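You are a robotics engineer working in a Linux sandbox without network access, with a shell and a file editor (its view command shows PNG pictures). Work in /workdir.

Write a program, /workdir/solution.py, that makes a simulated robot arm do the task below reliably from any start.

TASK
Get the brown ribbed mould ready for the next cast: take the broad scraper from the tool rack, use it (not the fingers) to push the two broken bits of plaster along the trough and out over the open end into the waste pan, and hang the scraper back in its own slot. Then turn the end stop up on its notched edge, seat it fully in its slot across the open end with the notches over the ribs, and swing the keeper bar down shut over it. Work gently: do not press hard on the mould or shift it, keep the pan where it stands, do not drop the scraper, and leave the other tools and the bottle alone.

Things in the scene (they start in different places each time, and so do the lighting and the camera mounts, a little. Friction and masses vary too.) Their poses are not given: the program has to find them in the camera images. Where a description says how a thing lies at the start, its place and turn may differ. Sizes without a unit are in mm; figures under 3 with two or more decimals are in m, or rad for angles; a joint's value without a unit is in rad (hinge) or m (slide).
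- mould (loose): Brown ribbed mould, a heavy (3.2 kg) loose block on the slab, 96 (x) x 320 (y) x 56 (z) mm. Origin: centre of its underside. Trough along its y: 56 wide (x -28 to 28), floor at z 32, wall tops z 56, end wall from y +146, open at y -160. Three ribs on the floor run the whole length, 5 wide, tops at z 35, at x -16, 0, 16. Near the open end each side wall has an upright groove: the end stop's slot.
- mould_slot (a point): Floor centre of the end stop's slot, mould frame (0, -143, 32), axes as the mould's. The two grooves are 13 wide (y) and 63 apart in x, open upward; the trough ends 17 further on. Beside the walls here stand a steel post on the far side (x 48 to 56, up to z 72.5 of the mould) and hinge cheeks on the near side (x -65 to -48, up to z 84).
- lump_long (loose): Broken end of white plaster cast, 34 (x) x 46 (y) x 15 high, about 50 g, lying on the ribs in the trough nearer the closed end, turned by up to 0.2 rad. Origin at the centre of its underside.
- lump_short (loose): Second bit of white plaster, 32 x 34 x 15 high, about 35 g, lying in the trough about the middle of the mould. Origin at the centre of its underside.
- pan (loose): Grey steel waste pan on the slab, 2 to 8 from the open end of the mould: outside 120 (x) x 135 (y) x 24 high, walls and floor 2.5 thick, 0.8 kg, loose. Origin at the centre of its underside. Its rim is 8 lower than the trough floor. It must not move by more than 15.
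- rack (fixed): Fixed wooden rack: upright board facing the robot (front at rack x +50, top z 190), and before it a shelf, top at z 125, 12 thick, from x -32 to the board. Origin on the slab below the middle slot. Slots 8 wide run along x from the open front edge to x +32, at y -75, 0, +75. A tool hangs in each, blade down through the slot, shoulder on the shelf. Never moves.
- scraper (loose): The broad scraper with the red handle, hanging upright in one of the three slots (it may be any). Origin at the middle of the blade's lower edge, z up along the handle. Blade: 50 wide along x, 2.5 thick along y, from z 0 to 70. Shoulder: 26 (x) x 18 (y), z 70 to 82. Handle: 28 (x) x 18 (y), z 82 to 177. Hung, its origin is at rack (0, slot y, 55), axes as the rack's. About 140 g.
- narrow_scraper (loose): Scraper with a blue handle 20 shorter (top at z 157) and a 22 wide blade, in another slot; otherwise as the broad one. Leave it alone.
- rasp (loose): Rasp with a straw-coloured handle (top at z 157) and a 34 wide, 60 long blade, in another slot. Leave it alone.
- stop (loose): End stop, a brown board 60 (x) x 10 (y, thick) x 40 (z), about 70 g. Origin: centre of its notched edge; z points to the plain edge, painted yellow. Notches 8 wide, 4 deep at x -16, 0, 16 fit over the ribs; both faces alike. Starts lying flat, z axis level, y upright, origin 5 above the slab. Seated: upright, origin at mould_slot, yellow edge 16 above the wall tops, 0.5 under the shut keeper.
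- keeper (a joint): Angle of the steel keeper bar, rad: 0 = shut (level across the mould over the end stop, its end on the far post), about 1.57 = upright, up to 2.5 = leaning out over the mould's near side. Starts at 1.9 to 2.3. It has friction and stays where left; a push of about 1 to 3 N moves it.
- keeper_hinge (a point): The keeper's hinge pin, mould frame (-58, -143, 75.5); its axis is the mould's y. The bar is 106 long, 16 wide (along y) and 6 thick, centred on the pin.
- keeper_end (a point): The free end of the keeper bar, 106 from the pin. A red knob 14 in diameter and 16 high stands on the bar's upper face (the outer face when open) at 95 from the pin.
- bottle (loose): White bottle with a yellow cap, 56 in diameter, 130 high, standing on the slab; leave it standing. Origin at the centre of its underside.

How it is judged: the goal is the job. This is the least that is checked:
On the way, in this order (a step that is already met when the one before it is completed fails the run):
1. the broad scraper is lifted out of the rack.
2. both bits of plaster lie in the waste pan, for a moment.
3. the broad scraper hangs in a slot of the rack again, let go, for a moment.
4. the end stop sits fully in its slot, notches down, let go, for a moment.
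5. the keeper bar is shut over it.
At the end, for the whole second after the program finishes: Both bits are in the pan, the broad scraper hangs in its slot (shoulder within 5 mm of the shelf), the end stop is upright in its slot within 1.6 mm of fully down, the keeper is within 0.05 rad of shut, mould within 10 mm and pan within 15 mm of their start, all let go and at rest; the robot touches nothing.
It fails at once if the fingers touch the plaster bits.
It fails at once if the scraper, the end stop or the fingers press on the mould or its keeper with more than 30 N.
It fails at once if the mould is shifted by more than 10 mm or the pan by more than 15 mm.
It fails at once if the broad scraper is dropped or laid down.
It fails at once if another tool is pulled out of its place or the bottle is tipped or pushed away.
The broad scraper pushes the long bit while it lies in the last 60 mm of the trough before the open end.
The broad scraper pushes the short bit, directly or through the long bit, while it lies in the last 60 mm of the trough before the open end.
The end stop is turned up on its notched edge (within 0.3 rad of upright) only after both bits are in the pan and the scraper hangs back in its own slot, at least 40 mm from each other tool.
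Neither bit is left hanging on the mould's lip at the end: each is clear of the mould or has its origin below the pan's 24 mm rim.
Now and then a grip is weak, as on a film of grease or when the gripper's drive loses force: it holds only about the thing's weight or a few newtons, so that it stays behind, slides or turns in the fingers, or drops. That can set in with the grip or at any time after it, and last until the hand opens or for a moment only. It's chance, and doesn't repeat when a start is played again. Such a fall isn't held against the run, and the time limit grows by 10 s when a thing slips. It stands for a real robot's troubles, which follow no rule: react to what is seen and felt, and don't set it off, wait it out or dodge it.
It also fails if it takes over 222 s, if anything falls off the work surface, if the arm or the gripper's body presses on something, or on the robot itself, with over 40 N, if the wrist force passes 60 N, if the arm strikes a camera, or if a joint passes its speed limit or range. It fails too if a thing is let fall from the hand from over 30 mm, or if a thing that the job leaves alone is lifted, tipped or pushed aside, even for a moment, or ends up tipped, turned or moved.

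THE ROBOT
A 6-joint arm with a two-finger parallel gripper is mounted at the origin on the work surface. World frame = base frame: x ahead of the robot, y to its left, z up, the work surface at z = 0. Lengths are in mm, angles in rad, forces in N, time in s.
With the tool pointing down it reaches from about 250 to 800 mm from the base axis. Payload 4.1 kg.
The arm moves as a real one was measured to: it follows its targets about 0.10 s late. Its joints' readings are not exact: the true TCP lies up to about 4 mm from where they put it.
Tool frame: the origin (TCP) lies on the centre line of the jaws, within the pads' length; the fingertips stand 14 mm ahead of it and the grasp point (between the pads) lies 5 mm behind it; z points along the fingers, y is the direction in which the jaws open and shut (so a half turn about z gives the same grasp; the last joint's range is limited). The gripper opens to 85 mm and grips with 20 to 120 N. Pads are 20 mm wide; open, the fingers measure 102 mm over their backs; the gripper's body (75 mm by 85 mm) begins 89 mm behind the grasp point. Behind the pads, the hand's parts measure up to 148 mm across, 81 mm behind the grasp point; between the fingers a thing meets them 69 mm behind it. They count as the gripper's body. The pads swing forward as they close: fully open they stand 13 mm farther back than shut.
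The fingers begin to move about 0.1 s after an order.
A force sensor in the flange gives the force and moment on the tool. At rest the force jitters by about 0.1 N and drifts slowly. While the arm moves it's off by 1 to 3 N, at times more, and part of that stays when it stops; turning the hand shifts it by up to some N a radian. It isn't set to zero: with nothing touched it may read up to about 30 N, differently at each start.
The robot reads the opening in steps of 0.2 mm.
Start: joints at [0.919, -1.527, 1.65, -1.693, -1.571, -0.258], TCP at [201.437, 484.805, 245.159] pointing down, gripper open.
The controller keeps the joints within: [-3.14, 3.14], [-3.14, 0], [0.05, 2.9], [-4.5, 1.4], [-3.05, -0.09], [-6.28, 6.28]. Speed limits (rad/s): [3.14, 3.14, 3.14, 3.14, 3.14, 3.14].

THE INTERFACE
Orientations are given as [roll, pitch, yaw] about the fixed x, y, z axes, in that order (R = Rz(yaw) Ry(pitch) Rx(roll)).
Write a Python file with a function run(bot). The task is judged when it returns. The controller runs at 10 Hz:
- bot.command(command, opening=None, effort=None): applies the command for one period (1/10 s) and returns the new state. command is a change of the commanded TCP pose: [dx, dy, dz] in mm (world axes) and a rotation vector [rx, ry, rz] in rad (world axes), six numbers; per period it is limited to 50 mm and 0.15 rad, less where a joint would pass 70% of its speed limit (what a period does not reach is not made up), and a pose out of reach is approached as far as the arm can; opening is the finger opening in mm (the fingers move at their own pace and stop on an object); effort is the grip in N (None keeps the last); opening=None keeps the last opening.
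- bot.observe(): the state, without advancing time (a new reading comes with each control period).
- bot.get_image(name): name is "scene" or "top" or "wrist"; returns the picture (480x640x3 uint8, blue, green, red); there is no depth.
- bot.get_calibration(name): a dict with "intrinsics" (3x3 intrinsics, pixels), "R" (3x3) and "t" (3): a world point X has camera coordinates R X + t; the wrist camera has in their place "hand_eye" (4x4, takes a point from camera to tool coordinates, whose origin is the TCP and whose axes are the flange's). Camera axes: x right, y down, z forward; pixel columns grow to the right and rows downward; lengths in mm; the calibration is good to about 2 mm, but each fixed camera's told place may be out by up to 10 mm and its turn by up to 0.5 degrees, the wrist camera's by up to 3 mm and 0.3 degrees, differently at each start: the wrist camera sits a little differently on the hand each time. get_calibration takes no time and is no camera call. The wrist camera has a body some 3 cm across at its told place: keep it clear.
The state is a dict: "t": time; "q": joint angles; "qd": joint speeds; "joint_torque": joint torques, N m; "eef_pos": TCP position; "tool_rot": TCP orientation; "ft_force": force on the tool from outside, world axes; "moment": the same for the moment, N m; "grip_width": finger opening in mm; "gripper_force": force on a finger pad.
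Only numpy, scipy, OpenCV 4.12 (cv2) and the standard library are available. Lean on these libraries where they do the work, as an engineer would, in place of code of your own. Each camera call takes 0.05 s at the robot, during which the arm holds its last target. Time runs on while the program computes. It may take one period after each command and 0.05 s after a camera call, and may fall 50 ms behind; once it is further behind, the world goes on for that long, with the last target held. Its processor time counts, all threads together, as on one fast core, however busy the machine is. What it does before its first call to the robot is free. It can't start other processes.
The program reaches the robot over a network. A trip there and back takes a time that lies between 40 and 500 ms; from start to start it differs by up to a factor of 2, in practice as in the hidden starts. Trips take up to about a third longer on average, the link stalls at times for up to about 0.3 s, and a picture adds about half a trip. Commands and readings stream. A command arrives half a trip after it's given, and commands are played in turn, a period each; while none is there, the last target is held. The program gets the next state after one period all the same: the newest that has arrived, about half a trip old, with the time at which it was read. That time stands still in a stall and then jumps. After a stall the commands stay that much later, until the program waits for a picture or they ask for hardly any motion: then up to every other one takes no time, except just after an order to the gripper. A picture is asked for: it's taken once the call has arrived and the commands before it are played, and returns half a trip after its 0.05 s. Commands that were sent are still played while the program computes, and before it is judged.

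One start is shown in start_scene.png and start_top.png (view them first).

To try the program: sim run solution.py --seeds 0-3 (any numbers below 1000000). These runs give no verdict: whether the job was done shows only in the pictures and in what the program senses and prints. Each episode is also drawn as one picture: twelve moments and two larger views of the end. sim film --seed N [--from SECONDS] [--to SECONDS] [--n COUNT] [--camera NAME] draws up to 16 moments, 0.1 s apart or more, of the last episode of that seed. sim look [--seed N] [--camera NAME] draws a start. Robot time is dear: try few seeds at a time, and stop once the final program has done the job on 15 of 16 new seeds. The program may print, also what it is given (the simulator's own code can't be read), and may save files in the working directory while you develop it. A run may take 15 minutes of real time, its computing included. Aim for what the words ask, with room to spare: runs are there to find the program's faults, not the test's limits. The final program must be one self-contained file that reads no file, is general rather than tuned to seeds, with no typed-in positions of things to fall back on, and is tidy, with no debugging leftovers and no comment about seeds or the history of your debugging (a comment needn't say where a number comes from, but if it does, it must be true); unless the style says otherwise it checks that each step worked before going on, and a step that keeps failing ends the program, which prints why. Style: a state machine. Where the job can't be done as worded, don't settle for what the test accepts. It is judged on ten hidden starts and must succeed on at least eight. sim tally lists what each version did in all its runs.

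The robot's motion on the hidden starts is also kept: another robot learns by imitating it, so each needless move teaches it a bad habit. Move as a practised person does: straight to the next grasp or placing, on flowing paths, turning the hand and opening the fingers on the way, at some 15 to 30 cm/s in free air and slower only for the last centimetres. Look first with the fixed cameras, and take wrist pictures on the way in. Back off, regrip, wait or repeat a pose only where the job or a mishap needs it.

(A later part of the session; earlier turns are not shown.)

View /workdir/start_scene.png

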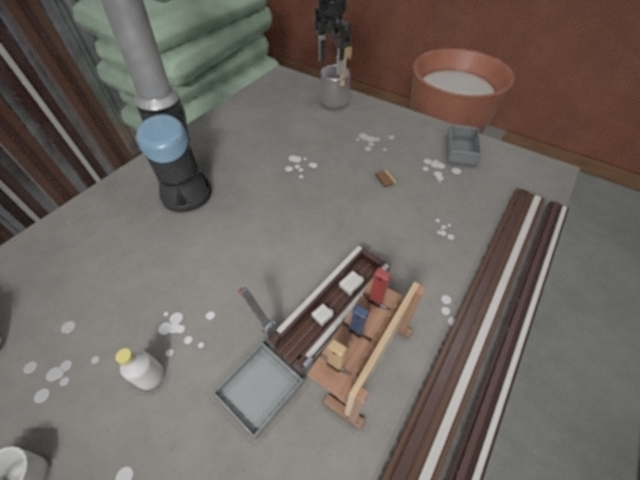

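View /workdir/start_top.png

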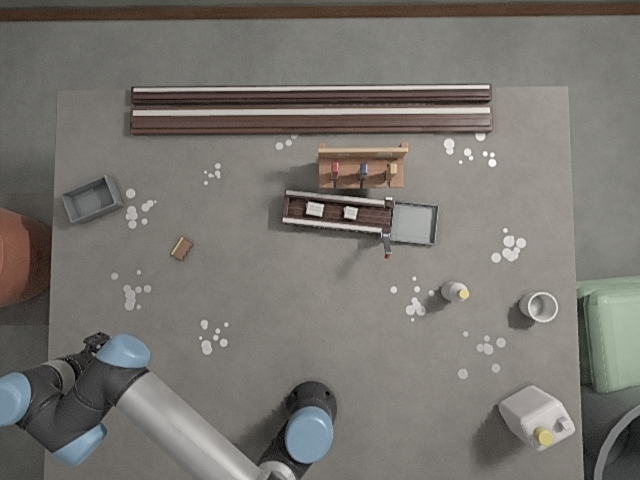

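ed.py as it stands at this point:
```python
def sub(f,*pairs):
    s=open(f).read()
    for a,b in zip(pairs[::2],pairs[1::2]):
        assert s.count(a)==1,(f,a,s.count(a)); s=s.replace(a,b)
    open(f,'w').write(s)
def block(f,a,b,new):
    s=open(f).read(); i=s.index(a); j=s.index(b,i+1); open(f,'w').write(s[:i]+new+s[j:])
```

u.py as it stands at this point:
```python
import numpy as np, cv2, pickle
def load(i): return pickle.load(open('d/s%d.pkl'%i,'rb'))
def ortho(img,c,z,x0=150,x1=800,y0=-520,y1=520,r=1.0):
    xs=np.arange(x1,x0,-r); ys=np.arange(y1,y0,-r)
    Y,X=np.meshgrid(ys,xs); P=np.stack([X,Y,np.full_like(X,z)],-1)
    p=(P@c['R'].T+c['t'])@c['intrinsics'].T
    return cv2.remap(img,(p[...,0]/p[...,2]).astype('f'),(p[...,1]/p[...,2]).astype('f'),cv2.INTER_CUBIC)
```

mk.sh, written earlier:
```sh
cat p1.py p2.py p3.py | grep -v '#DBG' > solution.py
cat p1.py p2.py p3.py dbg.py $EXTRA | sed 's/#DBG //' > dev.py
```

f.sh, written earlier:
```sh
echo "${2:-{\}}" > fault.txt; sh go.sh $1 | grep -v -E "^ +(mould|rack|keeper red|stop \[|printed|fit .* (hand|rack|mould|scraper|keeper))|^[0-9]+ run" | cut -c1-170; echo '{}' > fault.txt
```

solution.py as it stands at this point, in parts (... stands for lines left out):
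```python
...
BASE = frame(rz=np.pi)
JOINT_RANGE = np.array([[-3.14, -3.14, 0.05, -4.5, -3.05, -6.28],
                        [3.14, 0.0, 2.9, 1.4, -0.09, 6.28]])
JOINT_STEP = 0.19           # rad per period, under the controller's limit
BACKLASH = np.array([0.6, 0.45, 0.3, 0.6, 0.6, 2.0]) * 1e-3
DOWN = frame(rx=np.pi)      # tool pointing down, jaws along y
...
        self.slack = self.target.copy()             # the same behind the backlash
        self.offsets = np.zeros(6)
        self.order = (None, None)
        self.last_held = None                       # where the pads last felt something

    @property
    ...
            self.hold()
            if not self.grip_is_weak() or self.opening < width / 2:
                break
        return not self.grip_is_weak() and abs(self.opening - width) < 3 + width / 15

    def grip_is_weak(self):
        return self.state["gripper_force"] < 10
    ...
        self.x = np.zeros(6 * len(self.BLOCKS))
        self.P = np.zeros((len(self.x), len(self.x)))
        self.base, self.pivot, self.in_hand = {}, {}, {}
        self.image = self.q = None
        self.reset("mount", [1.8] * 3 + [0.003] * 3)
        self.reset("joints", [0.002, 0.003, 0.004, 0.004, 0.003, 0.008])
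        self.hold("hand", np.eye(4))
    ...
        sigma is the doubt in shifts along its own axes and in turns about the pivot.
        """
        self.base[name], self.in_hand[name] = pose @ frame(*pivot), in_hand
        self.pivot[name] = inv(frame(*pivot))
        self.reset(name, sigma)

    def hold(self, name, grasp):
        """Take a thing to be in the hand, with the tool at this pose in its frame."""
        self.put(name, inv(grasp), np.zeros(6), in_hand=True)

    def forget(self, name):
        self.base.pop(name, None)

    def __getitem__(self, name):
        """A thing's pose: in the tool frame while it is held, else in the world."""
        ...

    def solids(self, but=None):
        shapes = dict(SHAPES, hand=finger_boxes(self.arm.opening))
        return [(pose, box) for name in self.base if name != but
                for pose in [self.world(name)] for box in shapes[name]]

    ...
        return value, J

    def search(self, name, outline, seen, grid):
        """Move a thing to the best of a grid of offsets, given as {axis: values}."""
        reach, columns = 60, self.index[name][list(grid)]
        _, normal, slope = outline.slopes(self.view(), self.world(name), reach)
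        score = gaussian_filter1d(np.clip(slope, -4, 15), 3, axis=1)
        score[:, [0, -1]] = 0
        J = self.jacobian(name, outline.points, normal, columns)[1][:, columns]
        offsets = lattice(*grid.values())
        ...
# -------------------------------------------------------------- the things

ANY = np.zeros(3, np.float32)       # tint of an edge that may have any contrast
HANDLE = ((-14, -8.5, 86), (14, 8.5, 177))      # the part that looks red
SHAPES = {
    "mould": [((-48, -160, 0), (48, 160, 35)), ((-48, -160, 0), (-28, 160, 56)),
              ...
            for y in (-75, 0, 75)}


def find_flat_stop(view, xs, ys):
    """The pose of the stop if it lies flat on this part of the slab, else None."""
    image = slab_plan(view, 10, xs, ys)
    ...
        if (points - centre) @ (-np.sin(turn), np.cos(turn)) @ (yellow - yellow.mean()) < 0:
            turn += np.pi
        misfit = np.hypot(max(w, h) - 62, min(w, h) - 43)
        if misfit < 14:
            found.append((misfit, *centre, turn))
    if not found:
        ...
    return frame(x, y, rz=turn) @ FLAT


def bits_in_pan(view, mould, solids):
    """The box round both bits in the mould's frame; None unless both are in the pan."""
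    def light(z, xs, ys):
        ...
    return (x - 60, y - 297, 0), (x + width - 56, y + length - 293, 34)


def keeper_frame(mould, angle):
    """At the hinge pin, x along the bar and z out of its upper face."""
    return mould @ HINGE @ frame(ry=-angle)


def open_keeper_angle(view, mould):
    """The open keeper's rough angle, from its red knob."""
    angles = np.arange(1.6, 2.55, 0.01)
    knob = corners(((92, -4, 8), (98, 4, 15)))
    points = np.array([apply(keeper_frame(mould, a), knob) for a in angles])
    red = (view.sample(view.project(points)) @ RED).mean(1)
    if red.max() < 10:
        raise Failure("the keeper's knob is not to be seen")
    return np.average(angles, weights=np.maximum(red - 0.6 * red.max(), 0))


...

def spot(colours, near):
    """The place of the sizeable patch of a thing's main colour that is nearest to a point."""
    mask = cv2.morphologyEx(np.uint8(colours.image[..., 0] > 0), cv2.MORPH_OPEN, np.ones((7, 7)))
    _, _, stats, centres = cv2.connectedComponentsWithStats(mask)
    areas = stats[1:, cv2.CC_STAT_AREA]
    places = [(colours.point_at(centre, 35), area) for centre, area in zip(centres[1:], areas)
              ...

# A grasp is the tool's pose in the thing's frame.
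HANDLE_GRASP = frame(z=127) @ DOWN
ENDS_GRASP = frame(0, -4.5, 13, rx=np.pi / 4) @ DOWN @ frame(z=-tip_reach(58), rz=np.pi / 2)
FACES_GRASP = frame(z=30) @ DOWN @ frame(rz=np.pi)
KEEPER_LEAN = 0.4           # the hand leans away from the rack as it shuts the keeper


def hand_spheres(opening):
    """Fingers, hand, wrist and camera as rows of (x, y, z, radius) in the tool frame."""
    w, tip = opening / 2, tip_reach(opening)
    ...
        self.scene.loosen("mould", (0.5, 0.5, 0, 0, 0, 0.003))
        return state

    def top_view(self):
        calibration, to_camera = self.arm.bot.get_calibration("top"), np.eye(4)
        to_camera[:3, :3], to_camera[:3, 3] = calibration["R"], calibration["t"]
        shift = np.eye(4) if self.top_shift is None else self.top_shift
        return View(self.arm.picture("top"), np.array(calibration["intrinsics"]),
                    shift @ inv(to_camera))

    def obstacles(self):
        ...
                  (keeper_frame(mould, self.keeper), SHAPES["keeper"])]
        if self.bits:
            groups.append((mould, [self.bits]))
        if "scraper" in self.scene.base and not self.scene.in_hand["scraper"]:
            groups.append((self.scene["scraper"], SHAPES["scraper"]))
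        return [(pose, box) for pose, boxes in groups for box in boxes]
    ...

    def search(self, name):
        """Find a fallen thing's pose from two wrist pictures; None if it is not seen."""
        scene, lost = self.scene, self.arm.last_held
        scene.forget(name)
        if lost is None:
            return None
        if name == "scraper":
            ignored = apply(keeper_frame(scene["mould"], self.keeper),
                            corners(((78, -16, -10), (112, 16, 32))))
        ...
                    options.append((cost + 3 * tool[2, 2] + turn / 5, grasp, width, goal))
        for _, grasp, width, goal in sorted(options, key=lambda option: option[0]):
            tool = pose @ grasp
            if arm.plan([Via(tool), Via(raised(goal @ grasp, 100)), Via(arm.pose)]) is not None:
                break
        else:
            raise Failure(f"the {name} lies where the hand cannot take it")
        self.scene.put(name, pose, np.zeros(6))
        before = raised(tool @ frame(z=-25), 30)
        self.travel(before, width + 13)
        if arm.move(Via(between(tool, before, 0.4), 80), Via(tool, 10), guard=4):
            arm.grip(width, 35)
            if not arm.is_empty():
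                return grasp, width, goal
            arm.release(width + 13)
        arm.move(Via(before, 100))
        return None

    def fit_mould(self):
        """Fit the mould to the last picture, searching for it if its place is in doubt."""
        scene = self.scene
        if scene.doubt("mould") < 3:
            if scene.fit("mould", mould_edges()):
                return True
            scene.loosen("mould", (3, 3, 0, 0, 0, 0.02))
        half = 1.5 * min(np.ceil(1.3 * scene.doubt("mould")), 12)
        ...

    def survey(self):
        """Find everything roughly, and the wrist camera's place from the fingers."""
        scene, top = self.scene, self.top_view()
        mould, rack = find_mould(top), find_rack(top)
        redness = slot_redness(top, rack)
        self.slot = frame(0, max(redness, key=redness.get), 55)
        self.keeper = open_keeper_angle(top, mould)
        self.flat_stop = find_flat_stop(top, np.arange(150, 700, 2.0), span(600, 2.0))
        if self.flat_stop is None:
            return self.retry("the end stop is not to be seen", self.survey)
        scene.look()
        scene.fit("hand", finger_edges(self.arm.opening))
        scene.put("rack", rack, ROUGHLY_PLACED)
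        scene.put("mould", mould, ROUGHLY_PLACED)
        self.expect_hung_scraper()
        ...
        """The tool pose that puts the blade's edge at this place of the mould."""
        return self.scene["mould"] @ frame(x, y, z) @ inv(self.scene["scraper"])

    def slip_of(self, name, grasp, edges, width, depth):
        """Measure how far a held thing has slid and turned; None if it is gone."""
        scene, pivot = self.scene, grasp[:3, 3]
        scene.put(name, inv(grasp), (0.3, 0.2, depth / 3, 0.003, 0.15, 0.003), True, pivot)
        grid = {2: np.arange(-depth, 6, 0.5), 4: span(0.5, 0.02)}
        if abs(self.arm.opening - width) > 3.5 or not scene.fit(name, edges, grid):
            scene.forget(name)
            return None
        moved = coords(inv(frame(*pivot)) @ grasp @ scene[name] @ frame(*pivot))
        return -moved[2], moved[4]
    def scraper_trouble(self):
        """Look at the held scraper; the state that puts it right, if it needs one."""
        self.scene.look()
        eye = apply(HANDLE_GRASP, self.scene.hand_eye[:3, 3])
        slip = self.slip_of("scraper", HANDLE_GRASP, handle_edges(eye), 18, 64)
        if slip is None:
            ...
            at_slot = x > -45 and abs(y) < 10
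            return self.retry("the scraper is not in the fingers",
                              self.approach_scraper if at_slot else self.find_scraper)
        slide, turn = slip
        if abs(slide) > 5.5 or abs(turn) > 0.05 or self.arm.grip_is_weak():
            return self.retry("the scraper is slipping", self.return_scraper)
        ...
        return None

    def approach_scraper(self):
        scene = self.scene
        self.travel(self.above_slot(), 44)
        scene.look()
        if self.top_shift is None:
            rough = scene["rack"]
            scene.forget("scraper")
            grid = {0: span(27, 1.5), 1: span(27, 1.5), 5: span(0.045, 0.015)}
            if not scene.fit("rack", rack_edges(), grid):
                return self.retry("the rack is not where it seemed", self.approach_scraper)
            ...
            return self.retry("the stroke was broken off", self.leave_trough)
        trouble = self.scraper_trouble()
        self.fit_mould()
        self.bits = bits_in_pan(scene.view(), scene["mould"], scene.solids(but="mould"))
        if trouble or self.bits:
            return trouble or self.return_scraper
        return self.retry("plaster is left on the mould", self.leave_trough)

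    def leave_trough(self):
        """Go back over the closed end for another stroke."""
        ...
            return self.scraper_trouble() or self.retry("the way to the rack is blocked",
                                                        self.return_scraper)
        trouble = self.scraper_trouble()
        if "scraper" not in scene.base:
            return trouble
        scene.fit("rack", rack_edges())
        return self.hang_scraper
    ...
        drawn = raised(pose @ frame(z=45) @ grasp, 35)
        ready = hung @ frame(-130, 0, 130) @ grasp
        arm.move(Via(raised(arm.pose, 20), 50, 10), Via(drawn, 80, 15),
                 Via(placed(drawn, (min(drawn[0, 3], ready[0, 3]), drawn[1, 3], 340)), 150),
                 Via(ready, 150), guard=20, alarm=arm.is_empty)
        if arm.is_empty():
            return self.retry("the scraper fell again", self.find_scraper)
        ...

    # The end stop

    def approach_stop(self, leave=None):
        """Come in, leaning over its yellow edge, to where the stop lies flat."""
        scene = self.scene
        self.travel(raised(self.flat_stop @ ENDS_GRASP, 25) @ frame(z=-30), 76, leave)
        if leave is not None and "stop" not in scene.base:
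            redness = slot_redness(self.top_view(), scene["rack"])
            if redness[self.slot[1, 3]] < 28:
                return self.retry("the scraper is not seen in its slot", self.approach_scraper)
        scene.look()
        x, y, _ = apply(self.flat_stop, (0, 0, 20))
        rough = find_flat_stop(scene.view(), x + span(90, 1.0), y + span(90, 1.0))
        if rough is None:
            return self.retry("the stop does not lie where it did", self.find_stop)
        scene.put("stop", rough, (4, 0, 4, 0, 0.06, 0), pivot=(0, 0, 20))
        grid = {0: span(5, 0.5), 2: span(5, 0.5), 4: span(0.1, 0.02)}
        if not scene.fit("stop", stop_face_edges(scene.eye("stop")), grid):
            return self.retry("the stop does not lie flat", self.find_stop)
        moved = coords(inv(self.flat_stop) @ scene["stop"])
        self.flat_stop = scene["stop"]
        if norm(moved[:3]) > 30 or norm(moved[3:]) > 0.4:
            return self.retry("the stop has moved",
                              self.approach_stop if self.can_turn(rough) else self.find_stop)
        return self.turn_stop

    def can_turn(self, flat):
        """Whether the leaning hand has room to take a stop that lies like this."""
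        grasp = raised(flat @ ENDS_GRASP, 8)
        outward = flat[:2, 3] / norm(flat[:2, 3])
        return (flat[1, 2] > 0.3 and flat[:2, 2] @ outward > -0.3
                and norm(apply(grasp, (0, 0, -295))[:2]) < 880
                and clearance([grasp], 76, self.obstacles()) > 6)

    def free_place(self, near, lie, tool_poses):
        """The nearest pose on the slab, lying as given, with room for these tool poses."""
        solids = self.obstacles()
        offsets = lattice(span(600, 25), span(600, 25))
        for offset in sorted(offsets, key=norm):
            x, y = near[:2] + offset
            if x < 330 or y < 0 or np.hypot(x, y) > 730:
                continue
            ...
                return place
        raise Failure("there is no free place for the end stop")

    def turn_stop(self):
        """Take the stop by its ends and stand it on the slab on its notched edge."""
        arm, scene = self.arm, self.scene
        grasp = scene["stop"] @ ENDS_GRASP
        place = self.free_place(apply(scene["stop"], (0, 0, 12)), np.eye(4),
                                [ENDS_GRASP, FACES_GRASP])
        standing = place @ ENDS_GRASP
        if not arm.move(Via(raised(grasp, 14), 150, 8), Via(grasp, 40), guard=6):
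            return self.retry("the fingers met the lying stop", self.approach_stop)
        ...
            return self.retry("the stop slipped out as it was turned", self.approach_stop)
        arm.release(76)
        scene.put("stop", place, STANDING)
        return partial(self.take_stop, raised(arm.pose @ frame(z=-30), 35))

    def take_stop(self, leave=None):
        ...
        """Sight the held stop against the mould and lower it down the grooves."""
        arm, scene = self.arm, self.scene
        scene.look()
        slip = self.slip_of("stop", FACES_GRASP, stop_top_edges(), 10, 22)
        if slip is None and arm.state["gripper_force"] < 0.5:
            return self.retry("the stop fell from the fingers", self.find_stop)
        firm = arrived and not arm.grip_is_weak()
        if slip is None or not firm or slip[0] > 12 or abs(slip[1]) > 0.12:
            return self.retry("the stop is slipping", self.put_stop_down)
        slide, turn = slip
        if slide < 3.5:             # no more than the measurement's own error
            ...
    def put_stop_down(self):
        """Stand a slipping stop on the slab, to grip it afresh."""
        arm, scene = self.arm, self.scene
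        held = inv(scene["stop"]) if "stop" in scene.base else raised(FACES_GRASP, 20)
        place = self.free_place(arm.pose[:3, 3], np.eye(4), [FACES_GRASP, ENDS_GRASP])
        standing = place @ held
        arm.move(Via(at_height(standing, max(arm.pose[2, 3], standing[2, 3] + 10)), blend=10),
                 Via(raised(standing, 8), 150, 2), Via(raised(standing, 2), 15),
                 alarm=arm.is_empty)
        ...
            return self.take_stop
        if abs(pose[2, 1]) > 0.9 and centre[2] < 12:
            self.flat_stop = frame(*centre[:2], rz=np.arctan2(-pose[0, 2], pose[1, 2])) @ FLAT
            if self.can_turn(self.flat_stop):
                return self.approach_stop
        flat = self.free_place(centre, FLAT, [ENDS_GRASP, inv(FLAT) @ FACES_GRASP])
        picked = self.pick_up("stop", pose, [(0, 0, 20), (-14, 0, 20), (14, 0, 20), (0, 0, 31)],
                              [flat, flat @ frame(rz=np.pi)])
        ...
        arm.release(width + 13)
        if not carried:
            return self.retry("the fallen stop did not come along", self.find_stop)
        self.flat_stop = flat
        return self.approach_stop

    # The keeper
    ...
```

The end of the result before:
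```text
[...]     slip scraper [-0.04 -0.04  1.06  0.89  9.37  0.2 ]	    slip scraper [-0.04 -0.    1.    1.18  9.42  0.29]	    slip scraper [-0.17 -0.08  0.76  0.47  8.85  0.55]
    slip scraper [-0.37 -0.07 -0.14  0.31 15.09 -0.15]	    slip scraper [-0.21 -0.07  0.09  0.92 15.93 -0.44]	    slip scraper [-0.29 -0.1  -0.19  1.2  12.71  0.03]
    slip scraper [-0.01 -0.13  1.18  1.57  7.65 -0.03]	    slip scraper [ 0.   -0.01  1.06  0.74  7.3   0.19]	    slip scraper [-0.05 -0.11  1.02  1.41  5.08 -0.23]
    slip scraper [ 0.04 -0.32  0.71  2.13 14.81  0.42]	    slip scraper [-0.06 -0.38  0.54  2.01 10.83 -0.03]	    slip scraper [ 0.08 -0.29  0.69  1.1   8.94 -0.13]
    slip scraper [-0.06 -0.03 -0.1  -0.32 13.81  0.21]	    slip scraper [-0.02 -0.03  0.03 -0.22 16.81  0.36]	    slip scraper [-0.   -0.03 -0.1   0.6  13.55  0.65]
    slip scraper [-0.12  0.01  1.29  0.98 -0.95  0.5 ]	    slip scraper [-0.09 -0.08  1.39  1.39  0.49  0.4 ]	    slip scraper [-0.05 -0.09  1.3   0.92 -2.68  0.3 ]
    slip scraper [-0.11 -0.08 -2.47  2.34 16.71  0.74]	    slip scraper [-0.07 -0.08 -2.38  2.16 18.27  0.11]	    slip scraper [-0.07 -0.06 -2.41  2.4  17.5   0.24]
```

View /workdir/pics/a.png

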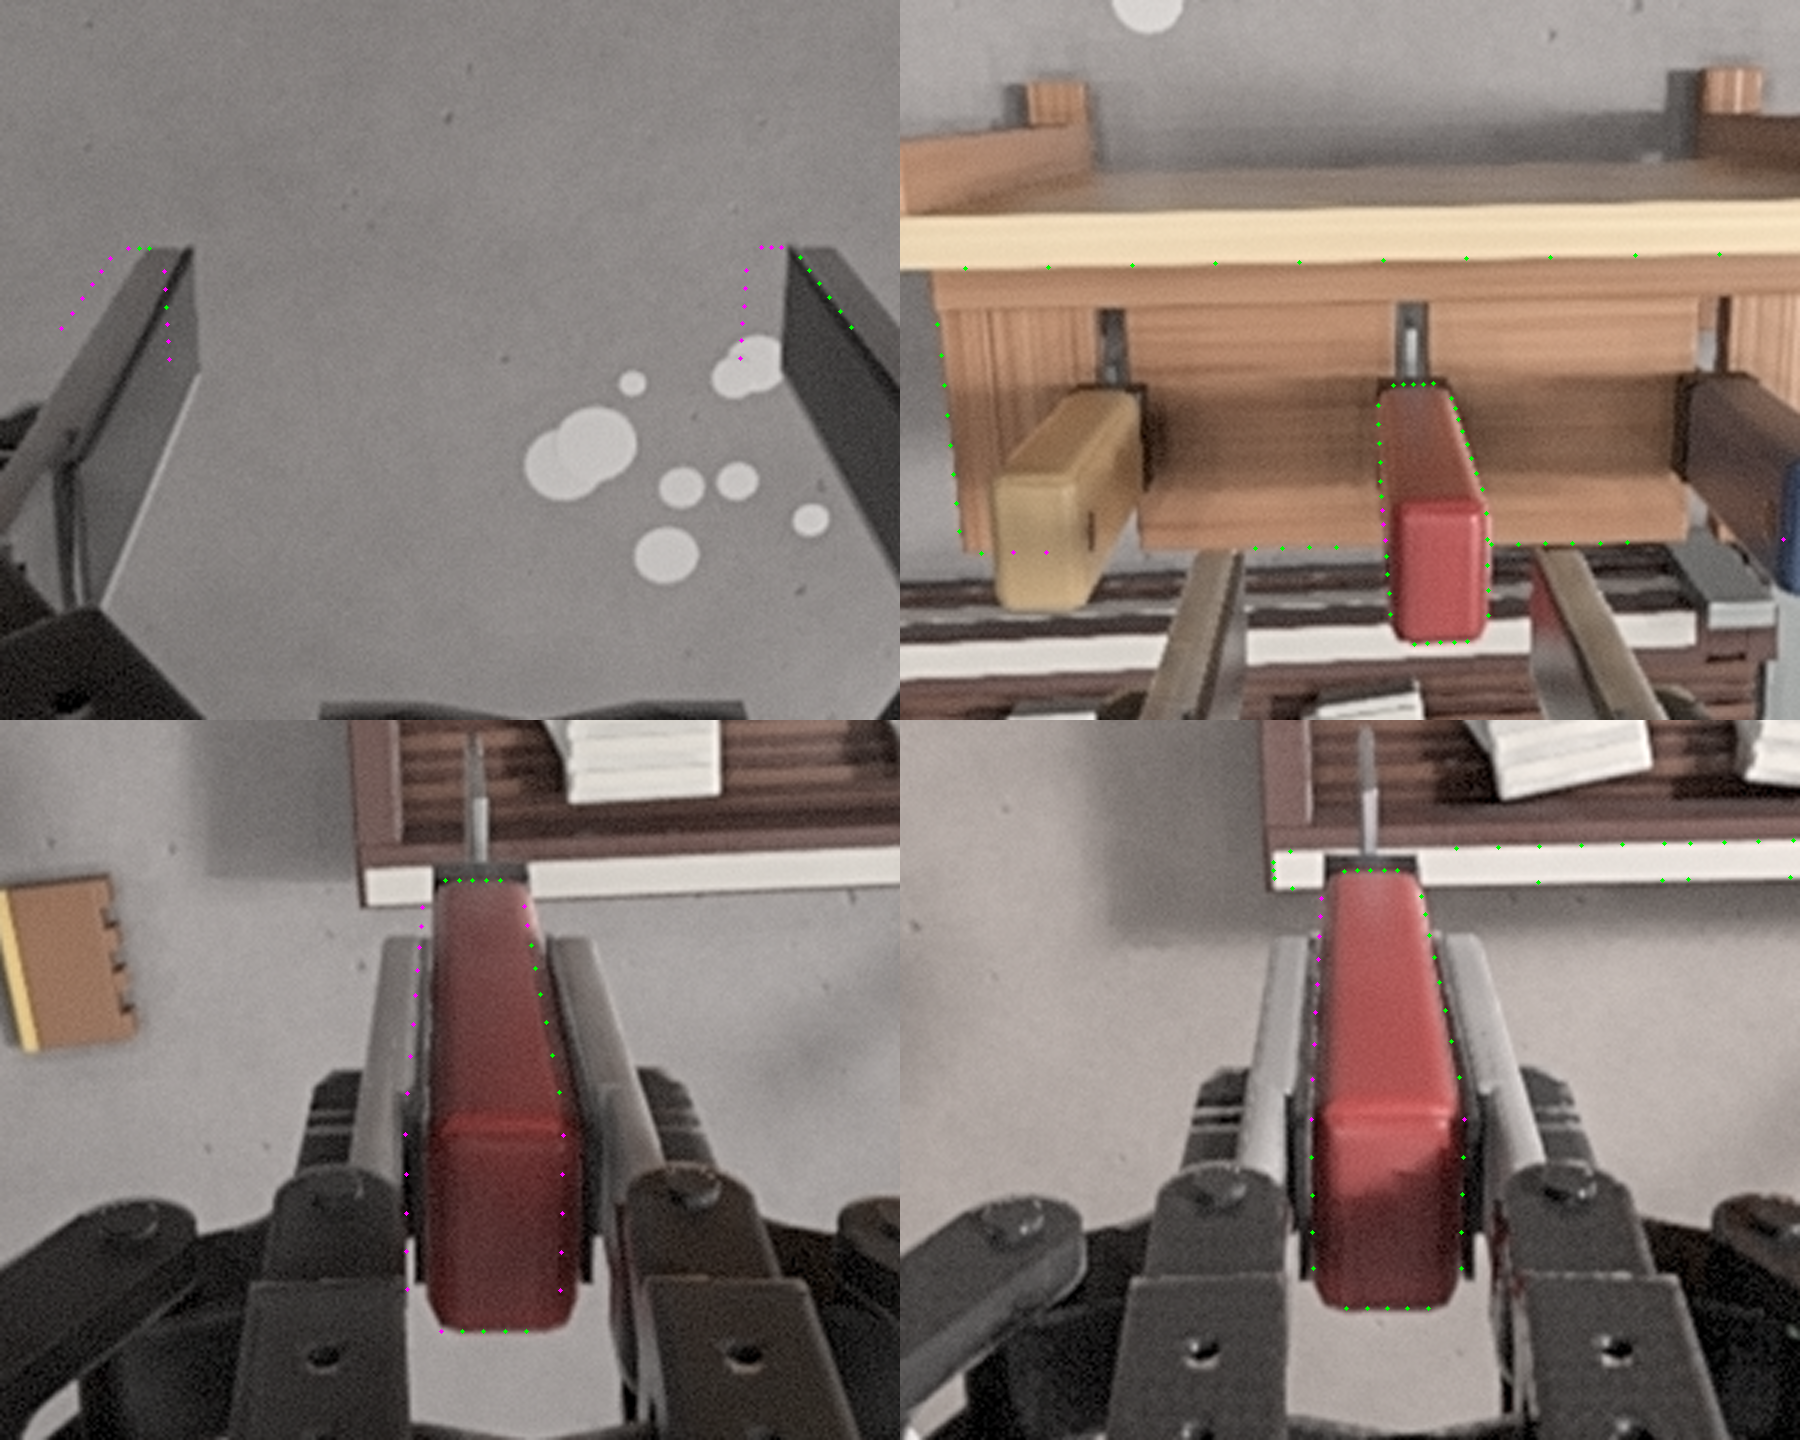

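```bash
cd /workdir; python3 - <<'E'
from ed import *
sub('p1.py','''given as {axis: values}."""
        reach, columns = 60, self.index[name][list(grid)]''','''given as {axis: values}.

        For the hand, which cannot move in the tool frame, the camera is moved.
        """
        reach, columns = 60, self.index["mount" if name == "hand" else name][list(grid)]''',
'''        return not self.grip_is_weak() and abs(self.opening - width) < 3 + width / 15
''','''        return self.holds(width) and not self.grip_is_weak()

    def holds(self, width):
        return abs(self.opening - width) < 3 + width / 15
''')
sub('p2.py','(-14, -8.5, 86)','(-14, -8.5, 88)','''    """The open keeper's rough angle, from its red knob."""
    angles = np.arange(1.6, 2.55, 0.01)''','''    """The open keeper's rough angle, from its red knob.

    If the bar hides the knob, the widest angle is given, so that a push begun
    behind it meets the keeper wherever that stands.
    """
    narrowest, widest = 1.9, 2.3
    angles = np.arange(narrowest - 0.25, widest + 0.25, 0.01)''','''    if red.max() < 10:
        raise Failure("the keeper's knob is not to be seen")
    return np.average(angles, weights=np.maximum(red - 0.6 * red.max(), 0))''','''    if red.max() - np.median(red) < 12:
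        return widest
    angle = np.average(angles, weights=np.maximum(red - 0.6 * red.max(), 0))
    return np.clip(angle, narrowest, widest)''',
'def find_flat_stop(view, xs, ys):','def find_flat_stop(view, xs, ys, rack):','        if misfit < 14:','''        x, y, _ = apply(inv(rack), (*centre, 0))
        if misfit < 14 and (x < -40 or abs(y) > 150):''')
block('p2.py','def bits_in_pan','def keeper_frame','''def mould_plan(view, mould, solids, z, xs, ys):
    """A plan view in the mould's frame, and which of its points are in sight."""
    points = apply(mould, lattice(xs, ys, [z]))
    return (view.plan(mould @ frame(z=z), xs, ys),
            view.sees(points, solids).reshape(len(ys), len(xs)))


def without_specks(mask):
    return cv2.morphologyEx(np.uint8(mask), cv2.MORPH_OPEN, np.ones((5, 7)))


def trough_is_clear(view, mould, solids):
    """Whether nothing in the trough or on its lip is nearly as light as the white strips."""
    strip, seen = mould_plan(view, mould, solids, 56, (-41, 41), np.arange(-125, 0))
    white = np.median(strip[seen], 0)
    trough, seen = mould_plan(view, mould, solids, 42, span(25, 1), np.arange(-158, 140))
    #DBG print('left', without_specks(seen & (trough / white @ LIGHT > 0.72)).sum(), np.percentile((trough / white @ LIGHT)[seen], 99).round(2))
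    return without_specks(seen & (trough / white @ LIGHT > 0.72)).sum() < 60


def bits_in_pan(view, mould, solids):
    """The box round the plaster in the pan, if there is more than the short bit's worth."""
    xs, ys = span(58, 1), np.arange(-295, -165)
    pan, seen = mould_plan(view, mould, solids, 15, xs, ys)
    if not seen.any():
        return None
    plaster = without_specks(seen & (pan / np.median(pan[seen], 0) @ (LIGHT + 2 * WARM) > 1.14))
    #DBG print('bits', plaster.sum())
    if plaster.sum() < 1300:
        return None
    rows, columns = np.nonzero(plaster)
    x, y = xs[columns], ys[rows]
    return (x.min() - 2, y.min() - 2, 0), (x.max() + 2, y.max() + 2, 34)


''')
sub('p2.py','''    mask = cv2.morphologyEx(np.uint8(colours.image[..., 0] > 0), cv2.MORPH_OPEN, np.ones((7, 7)))
''','''    mask = without_specks(colours.image[..., 0] > 0)
''')
block('p3.py','ENDS_GRASP = ','FACES_GRASP =','')
sub('p3.py','def hand_spheres','''def ends_grasp(lean):
    """The flat stop by its ends, the hand leaning so that it can turn it by a right angle.

    The pads' corners stay clear of the slab both before and after the turn.
    """
    tips = frame(0, 2.9 - 10.5 * np.sin(lean), 5.6 + 10.5 * np.cos(lean), rx=np.pi / 2 - lean)
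    return tips @ DOWN @ frame(z=-tip_reach(58), rz=np.pi / 2)


def short_of(tool):
    """A pose on the way in to a grasp, or out of it."""
    return raised(tool @ frame(z=-28), 28)


def hand_spheres''',
'''    def top_view(self):
        calibration, to_camera = self.arm.bot.get_calibration("top"), np.eye(4)''','''    def fixed_view(self, name):
        calibration, to_camera = self.arm.bot.get_calibration(name), np.eye(4)''',
'''        shift = np.eye(4) if self.top_shift is None else self.top_shift
        return View(self.arm.picture("top"), np.array(calibration["intrinsics"]),
                    shift @ inv(to_camera))''','''        pose = inv(to_camera)
        if name == "top" and self.top_shift is not None:
            pose = self.top_shift @ pose
        return View(self.arm.picture(name), np.array(calibration["intrinsics"]), pose)''',
'self.scene, self.top_view()','self.scene, self.fixed_view("top")','span(600, 2.0))','span(600, 2.0), rack)',
'''        scene.fit("hand", finger_edges(self.arm.opening))
''','''        grid = {0: span(5, 0.4), 1: span(5, 0.4), 2: span(3, 1.5)}
        if not scene.fit("hand", finger_edges(self.arm.opening), grid, need=0.6):
            return self.retry("the wrist camera does not see the fingertips", self.survey)
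''','''edges, width, depth):
        """Measure how far a held thing has slid and turned; None if it is gone."""''','''edges, depth):
        """Measure how far a held thing has slid and turned; None if that is not seen."""''',
'''        if abs(self.arm.opening - width) > 3.5 or not scene.fit(name, edges, grid):
            scene.forget(name)
''','''        if not scene.fit(name, edges, grid):
''','before = raised(tool @ frame(z=-25), 30)','before = short_of(tool)',
'''            if arm.plan([Via(tool), Via(raised(goal @ grasp, 100)), Via(arm.pose)]) is not None:''','''            vias = [Via(short_of(short_of(tool))), Via(raised(goal @ grasp, 100))]
            if arm.plan(vias) is not None:''',
'''                 Via(placed(drawn, (min(drawn[0, 3], ready[0, 3]), drawn[1, 3], 340)), 150),
                 Via(ready, 150), guard''','''                 Via(at_height(between(drawn, ready, 0.2), 280), 150),
                 Via(at_height(between(drawn, ready, 0.6), 350), 150),
                 Via(ready, 150), guard''',
'''        self.bits = bits_in_pan(scene.view(), scene["mould"], scene.solids(but="mould"))
        if trouble or self.bits:
            return trouble or self.return_scraper
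        return self.retry("plaster is left on the mould", self.leave_trough)
''','''        mould, solids = scene["mould"], scene.solids(but="mould")
        if not trough_is_clear(scene.view(), mould, solids):
            return trouble or self.retry("plaster is left on the mould", self.leave_trough)
        # The steel pan may glare for one camera.
        self.bits = (bits_in_pan(scene.view(), mould, solids)
                     or bits_in_pan(self.fixed_view("scene"), mould, solids))
        if trouble or self.bits:
            return trouble or self.return_scraper
        return self.retry("the bits are not both in the pan", self.leave_trough)
''','''        slip = self.slip_of("stop", FACES_GRASP, stop_top_edges(), 10, 22)
        if slip is None and arm.state["gripper_force"] < 0.5:
            return self.retry("the stop fell from the fingers", self.find_stop)
''','''        if not arm.holds(10):
            left_behind = not scene.in_hand["stop"] and arm.last_held[2] < 60
            return self.retry("the stop is not in the fingers",
                              self.take_stop if left_behind else self.find_stop)
        slip = self.slip_of("stop", FACES_GRASP, stop_top_edges(), 26)
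        if slip is None:
            scene.hold("stop", raised(FACES_GRASP, 20))     # as low as it can hang
''','''        held = inv(scene["stop"]) if "stop" in scene.base else raised(FACES_GRASP, 20)
        place = self.free_place(arm.pose[:3, 3], np.eye(4), [FACES_GRASP, ENDS_GRASP])
        standing = place @ held
''','''        place = self.free_place(arm.pose[:3, 3], np.eye(4), [FACES_GRASP, ends_grasp(LEANS[0])])
        standing = place @ inv(scene["stop"])
''','if self.can_turn(self.flat_stop):','if self.lean_for(self.flat_stop):','[ENDS_GRASP, inv(FLAT)','[ends_grasp(LEANS[0]), inv(FLAT)',
'KEEPER_LEAN = 0.4 ','LEANS = (0.785, 0.66, 0.53)  # of the hand over the flat stop; less of it reaches farther\nKEEPER_LEAN = 0.4 ',
'''        scene, lost = self.scene, self.arm.last_held
        scene.forget(name)
        if lost is None:
            return None
''','''        scene = self.scene
        lost = self.arm.last_held if scene.in_hand[name] else scene[name][:3, 3]
        scene.lose(name, lost)
''','''            scene.forget("scraper")
''','''            scene.lose("scraper", scene["scraper"][:3, 3])
''','''        if "scraper" in self.scene.base and not self.scene.in_hand["scraper"]:''','''        if "scraper" not in self.scene.lost and not self.scene.in_hand["scraper"]:''',
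'''        if "scraper" not in scene.base:
''','''        if not arm.holds(18):
''','''            if not arm.is_empty():
                return grasp''','''            if not arm.is_empty():
                self.scene.hold(name, grasp)
                return grasp''',
'''        self.flat_stop = flat
''','''        self.flat_stop = flat
''')
sub('p1.py','''    def forget(self, name):
        self.base.pop(name, None)
''','''    def lose(self, name, near):
        """Know no more of a thing than that it is somewhere near a point."""
        self.put(name, frame(*near), np.zeros(6))
        self.lost.add(name)
''','''        self.image = self.q = None
''','''        self.lost = set()
        self.image = self.q = None
''','''        self.pivot[name] = inv(frame(*pivot))
''','''        self.pivot[name] = inv(frame(*pivot))
        self.lost.discard(name)
''','for name in self.base if name != but','for name in self.base if name != but and name not in self.lost',
'self.last_held = None                       #','self.last_held = self.pose[:3, 3]           #')
block('p3.py','        eye = apply(HANDLE_GRASP','        slide, turn = slip','''        if not self.arm.holds(18):
            self.scene.lose("scraper", self.arm.last_held)
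            x, y, _ = apply(inv(self.above_slot()), self.arm.last_held)
            left_behind = x > -45 and abs(y) < 10
            return self.retry("the scraper is not in the fingers",
                              self.approach_scraper if left_behind else self.find_scraper)
        eye = apply(HANDLE_GRASP, self.scene.hand_eye[:3, 3])
        slip = self.slip_of("scraper", HANDLE_GRASP, handle_edges(eye), 64)
        if slip is None:
            return self.retry("the held scraper cannot be made out", self.return_scraper)
''')
block('p3.py','    def approach_stop','    def free_place','''    def approach_stop(self, leave=None):
        """Come in, leaning over its yellow edge, to where the stop lies flat."""
        scene, lean = self.scene, self.lean_for(self.flat_stop)
        middle = apply(self.flat_stop, (0, 0, 20))
        scene.lose("stop", middle)
        if lean is None:
            return self.retry("there is no room to turn the stop where it lies", self.find_stop)
        self.travel(short_of(self.flat_stop @ ends_grasp(lean)), 76, leave)
        if leave is not None:       # come from the rack, which the arm no longer hides
            if slot_redness(self.fixed_view("top"), scene["rack"])[self.slot[1, 3]] < 28:
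                return self.retry("the scraper is not seen in its slot", self.approach_scraper)
        scene.look()
        xs, ys = middle[:2, None] + span(90, 1.0)
        rough = find_flat_stop(scene.view(), xs, ys, scene["rack"])
        half = 15 if rough is None else 5
        scene.put("stop", self.flat_stop if rough is None else rough, (half, 0, half, 0, 0.06, 0),
                  pivot=(0, 0, 20))
        grid = {0: span(half, 1), 2: span(half, 1), 4: span(0.1, 0.02)}
        if not scene.fit("stop", stop_face_edges(scene.eye("stop")), grid, need=0.6):
            return self.retry("the stop does not lie flat where it did", self.find_stop)
        moved = coords(inv(self.flat_stop) @ scene["stop"])
        self.flat_stop = scene["stop"]
        if norm(moved[:3]) > 25 or norm(moved[3:]) > 0.25:
            return self.retry("the stop has moved", self.approach_stop)
        return partial(self.turn_stop, ends_grasp(lean))

    def lean_for(self, flat):
        """The best lean at which the hand can take a stop that lies like this, or None."""
        if flat[1, 2] < 0.3 or flat[:2, 2] @ flat[:2, 3] < -0.3 * norm(flat[:2, 3]):
            return None
        for lean in LEANS:
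            grasp = flat @ ends_grasp(lean)
            reach = norm(apply(short_of(grasp), (0, 0, -295))[:2])
            if reach < WRIST_REACH and clearance([raised(grasp, 8)], 76, self.obstacles()) > 6:
                return lean
        return None

''')
sub('p3.py','def turn_stop(self):','def turn_stop(self, by_ends):','scene["stop"] @ ENDS_GRASP','scene["stop"] @ by_ends','[ENDS_GRASP, FACES_GRASP]','[by_ends, FACES_GRASP]','place @ ENDS_GRASP','place @ by_ends','raised(arm.pose @ frame(z=-30), 35))','raised(short_of(arm.pose), 10))','> 730','> 660')
sub('p1.py','JOINT_STEP = ','WRIST_REACH = 875.0         # from the base axis, with the elbow still well bent\nJOINT_STEP = ')
E
sh mk.sh; grep -n ENDS_GRASP solution.py; python3 - <<'E' | cut -c1-200
from dev import *
from u import load
import types,glob,io,contextlib
q=np.array([.9,-1,1.6,-1.85,-2.3,2.0])
for x,y in ((560,450),(540,440),(540,300),(450,450),(360,440),(500,420)):
  row=[]
  for a in (-.7,-.5,-.25,0,.35,.7):
    G=[(l,short_of(frame(x,y,rz=a)@FLAT@ends_grasp(l))) for l in LEANS]; G=[g for g in G if norm(apply(g[1],(0,0,-295))[:2])<WRIST_REACH] or [(0,G[-1][1])]; r=inverse(G[0][1],q); row.append('%.2f/%s'%(G[0][0],None if r is None else round(r[2],2)))
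  print(x,y,row)
S=[(load(i)['wrist'],load(i)['wrist_c'],load(i)['s']) for i in range(28)]
for s in range(100,108): L=pickle.load(open('d/r%d.pkl'%s,'rb')); S.append((L['pics'][1][1],L['wrist'],L['pics'][1][2]))
for im,c,st in S:
    b=types.SimpleNamespace(observe=lambda:st,command=lambda*a:st,get_calibration=lambda n:c,get_image=lambda n:im); sc=Scene(Arm(b)); sc.look()
    with contextlib.redirect_stdout(io.StringIO()) as o: sc.fit('hand',finger_edges(85.5),{0: span(5, 0.4), 1: span(5, 0.4), 2: span(3, 1.5)})
    print(o.getvalue().split()[3],end=' ')
print()
L=pickle.load(open('d/r5.pkl','rb')); c=load(5)['scene_c']; E=np.eye(4); E[:3,:3]=c['R']; E[:3,3]=c['t']; M=[f for f in L['fits'] if f[1]=='mould'][-1][9]
for im in (L['pics'][-1][1],load(5)['scene']): print(bits_in_pan(View(im.astype('f'),c['intrinsics'],inv(E)),M,[]))
E
sh f.sh 105-106; sh f.sh 8 "{'at':(1,69,3,5)}"; sim film --seed 106 --from 18 --to 29 --n 12 --camera scene | awk '{print $2}' | xargs -I{} cp {} pics/b.png
```

View /workdir/pics/b.png

```text
560 450 ['0.00/0.3', '0.53/0.43', '0.53/0.62', '0.66/0.63', '0.79/0.92', '0.79/1.31']
540 440 ['0.53/0.55', '0.53/0.63', '0.66/0.51', '0.79/0.58', '0.79/1.02', '0.79/1.38']
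540 300 ['0.79/0.68', '0.79/0.81', '0.79/0.99', '0.79/1.2', '0.79/1.5', '0.79/1.79']
450 450 ['0.79/0.39', '0.79/0.48', '0.79/0.66', '0.79/0.87', '0.79/1.19', '0.79/1.5']
360 440 ['0.79/0.9', '0.79/0.92', '0.79/1.01', '0.79/1.13', '0.79/1.37', '0.79/1.64']
500 420 ['0.66/0.59', '0.79/0.36', '0.79/0.61', '0.79/0.86', '0.79/1.2', '0.79/1.52']
30/30 30/30 30/30 30/30 30/30 30/30 30/30 30/30 30/30 30/30 30/30 30/30 30/30 30/30 30/30 30/30 30/30 30/30 30/30 30/30 30/30 30/30 30/30 30/30 30/30 30/30 30/30 30/30 30/30 30/30 30/30 29/30 30/30 30
bits 2873
((np.float64(-30.0), np.int64(-259), 0), (np.float64(18.0), np.int64(-172), 34))
bits 0
None
seed 105: stopped at 22.92 s: the force at the wrist passed 60 N (22.92 s, 0.28 s of it while the program computed)
  peaks (forces smoothed over 0.04 s; joint_speed as a share of its limit): {'wrist_N': 60.25, 'joint_speed': 0.53}
    left 0 0.54
    bits 2589
    GUARD 21.5833 [  2.6   -7.71 -12.91]
seed 106: ran (40.63 s, 0.29 s of it while the program computed)
  peaks (forces smoothed over 0.04 s; joint_speed as a share of its limit): {'wrist_N': 5.95, 'joint_speed': 0.52}
    left 0 0.62
    bits 2720
    slip stop [  0.11   0.09  -2.19  -0.3  -42.1    1.3 ]
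    keeper 0.0035767020461744577
    Done: the mould is ready for the next cast.
seed 8: ran (49.63 s, 0.93 s of it while the program computed)
  peaks (forces smoothed over 0.04 s; joint_speed as a share of its limit): {'wrist_N': 16.68, 'joint_speed': 0.43}
    INJECT 12.15
    12.7 s: the stroke was broken off
    13.2 s: the scraper is not in the fingers
    locate [ -870. -2264. -2257. -2177.] [ 548.33 -325.23   24.06] [ 0.96 -0.18 -0.21]
    pick 18 [ 11.41  -0.   127.7   -2.75  -0.     1.52] [-0.27  0.66 -0.7 ] [ 0.85  0.   -0.53] 16
    GUARD 34.6167 [-5.58  0.67  2.16]
    GUARD 38.6333 [-5.14  1.68  1.67]
    GUARD 42.8333 [-6.48 -1.    2.6 ]
    GUARD 44.8333 [ 0.72  6.66 -0.22]
    GUARD 46.8333 [ 0.28 -5.71 -1.49]
    Stopped: the blade does not find its slot.
```

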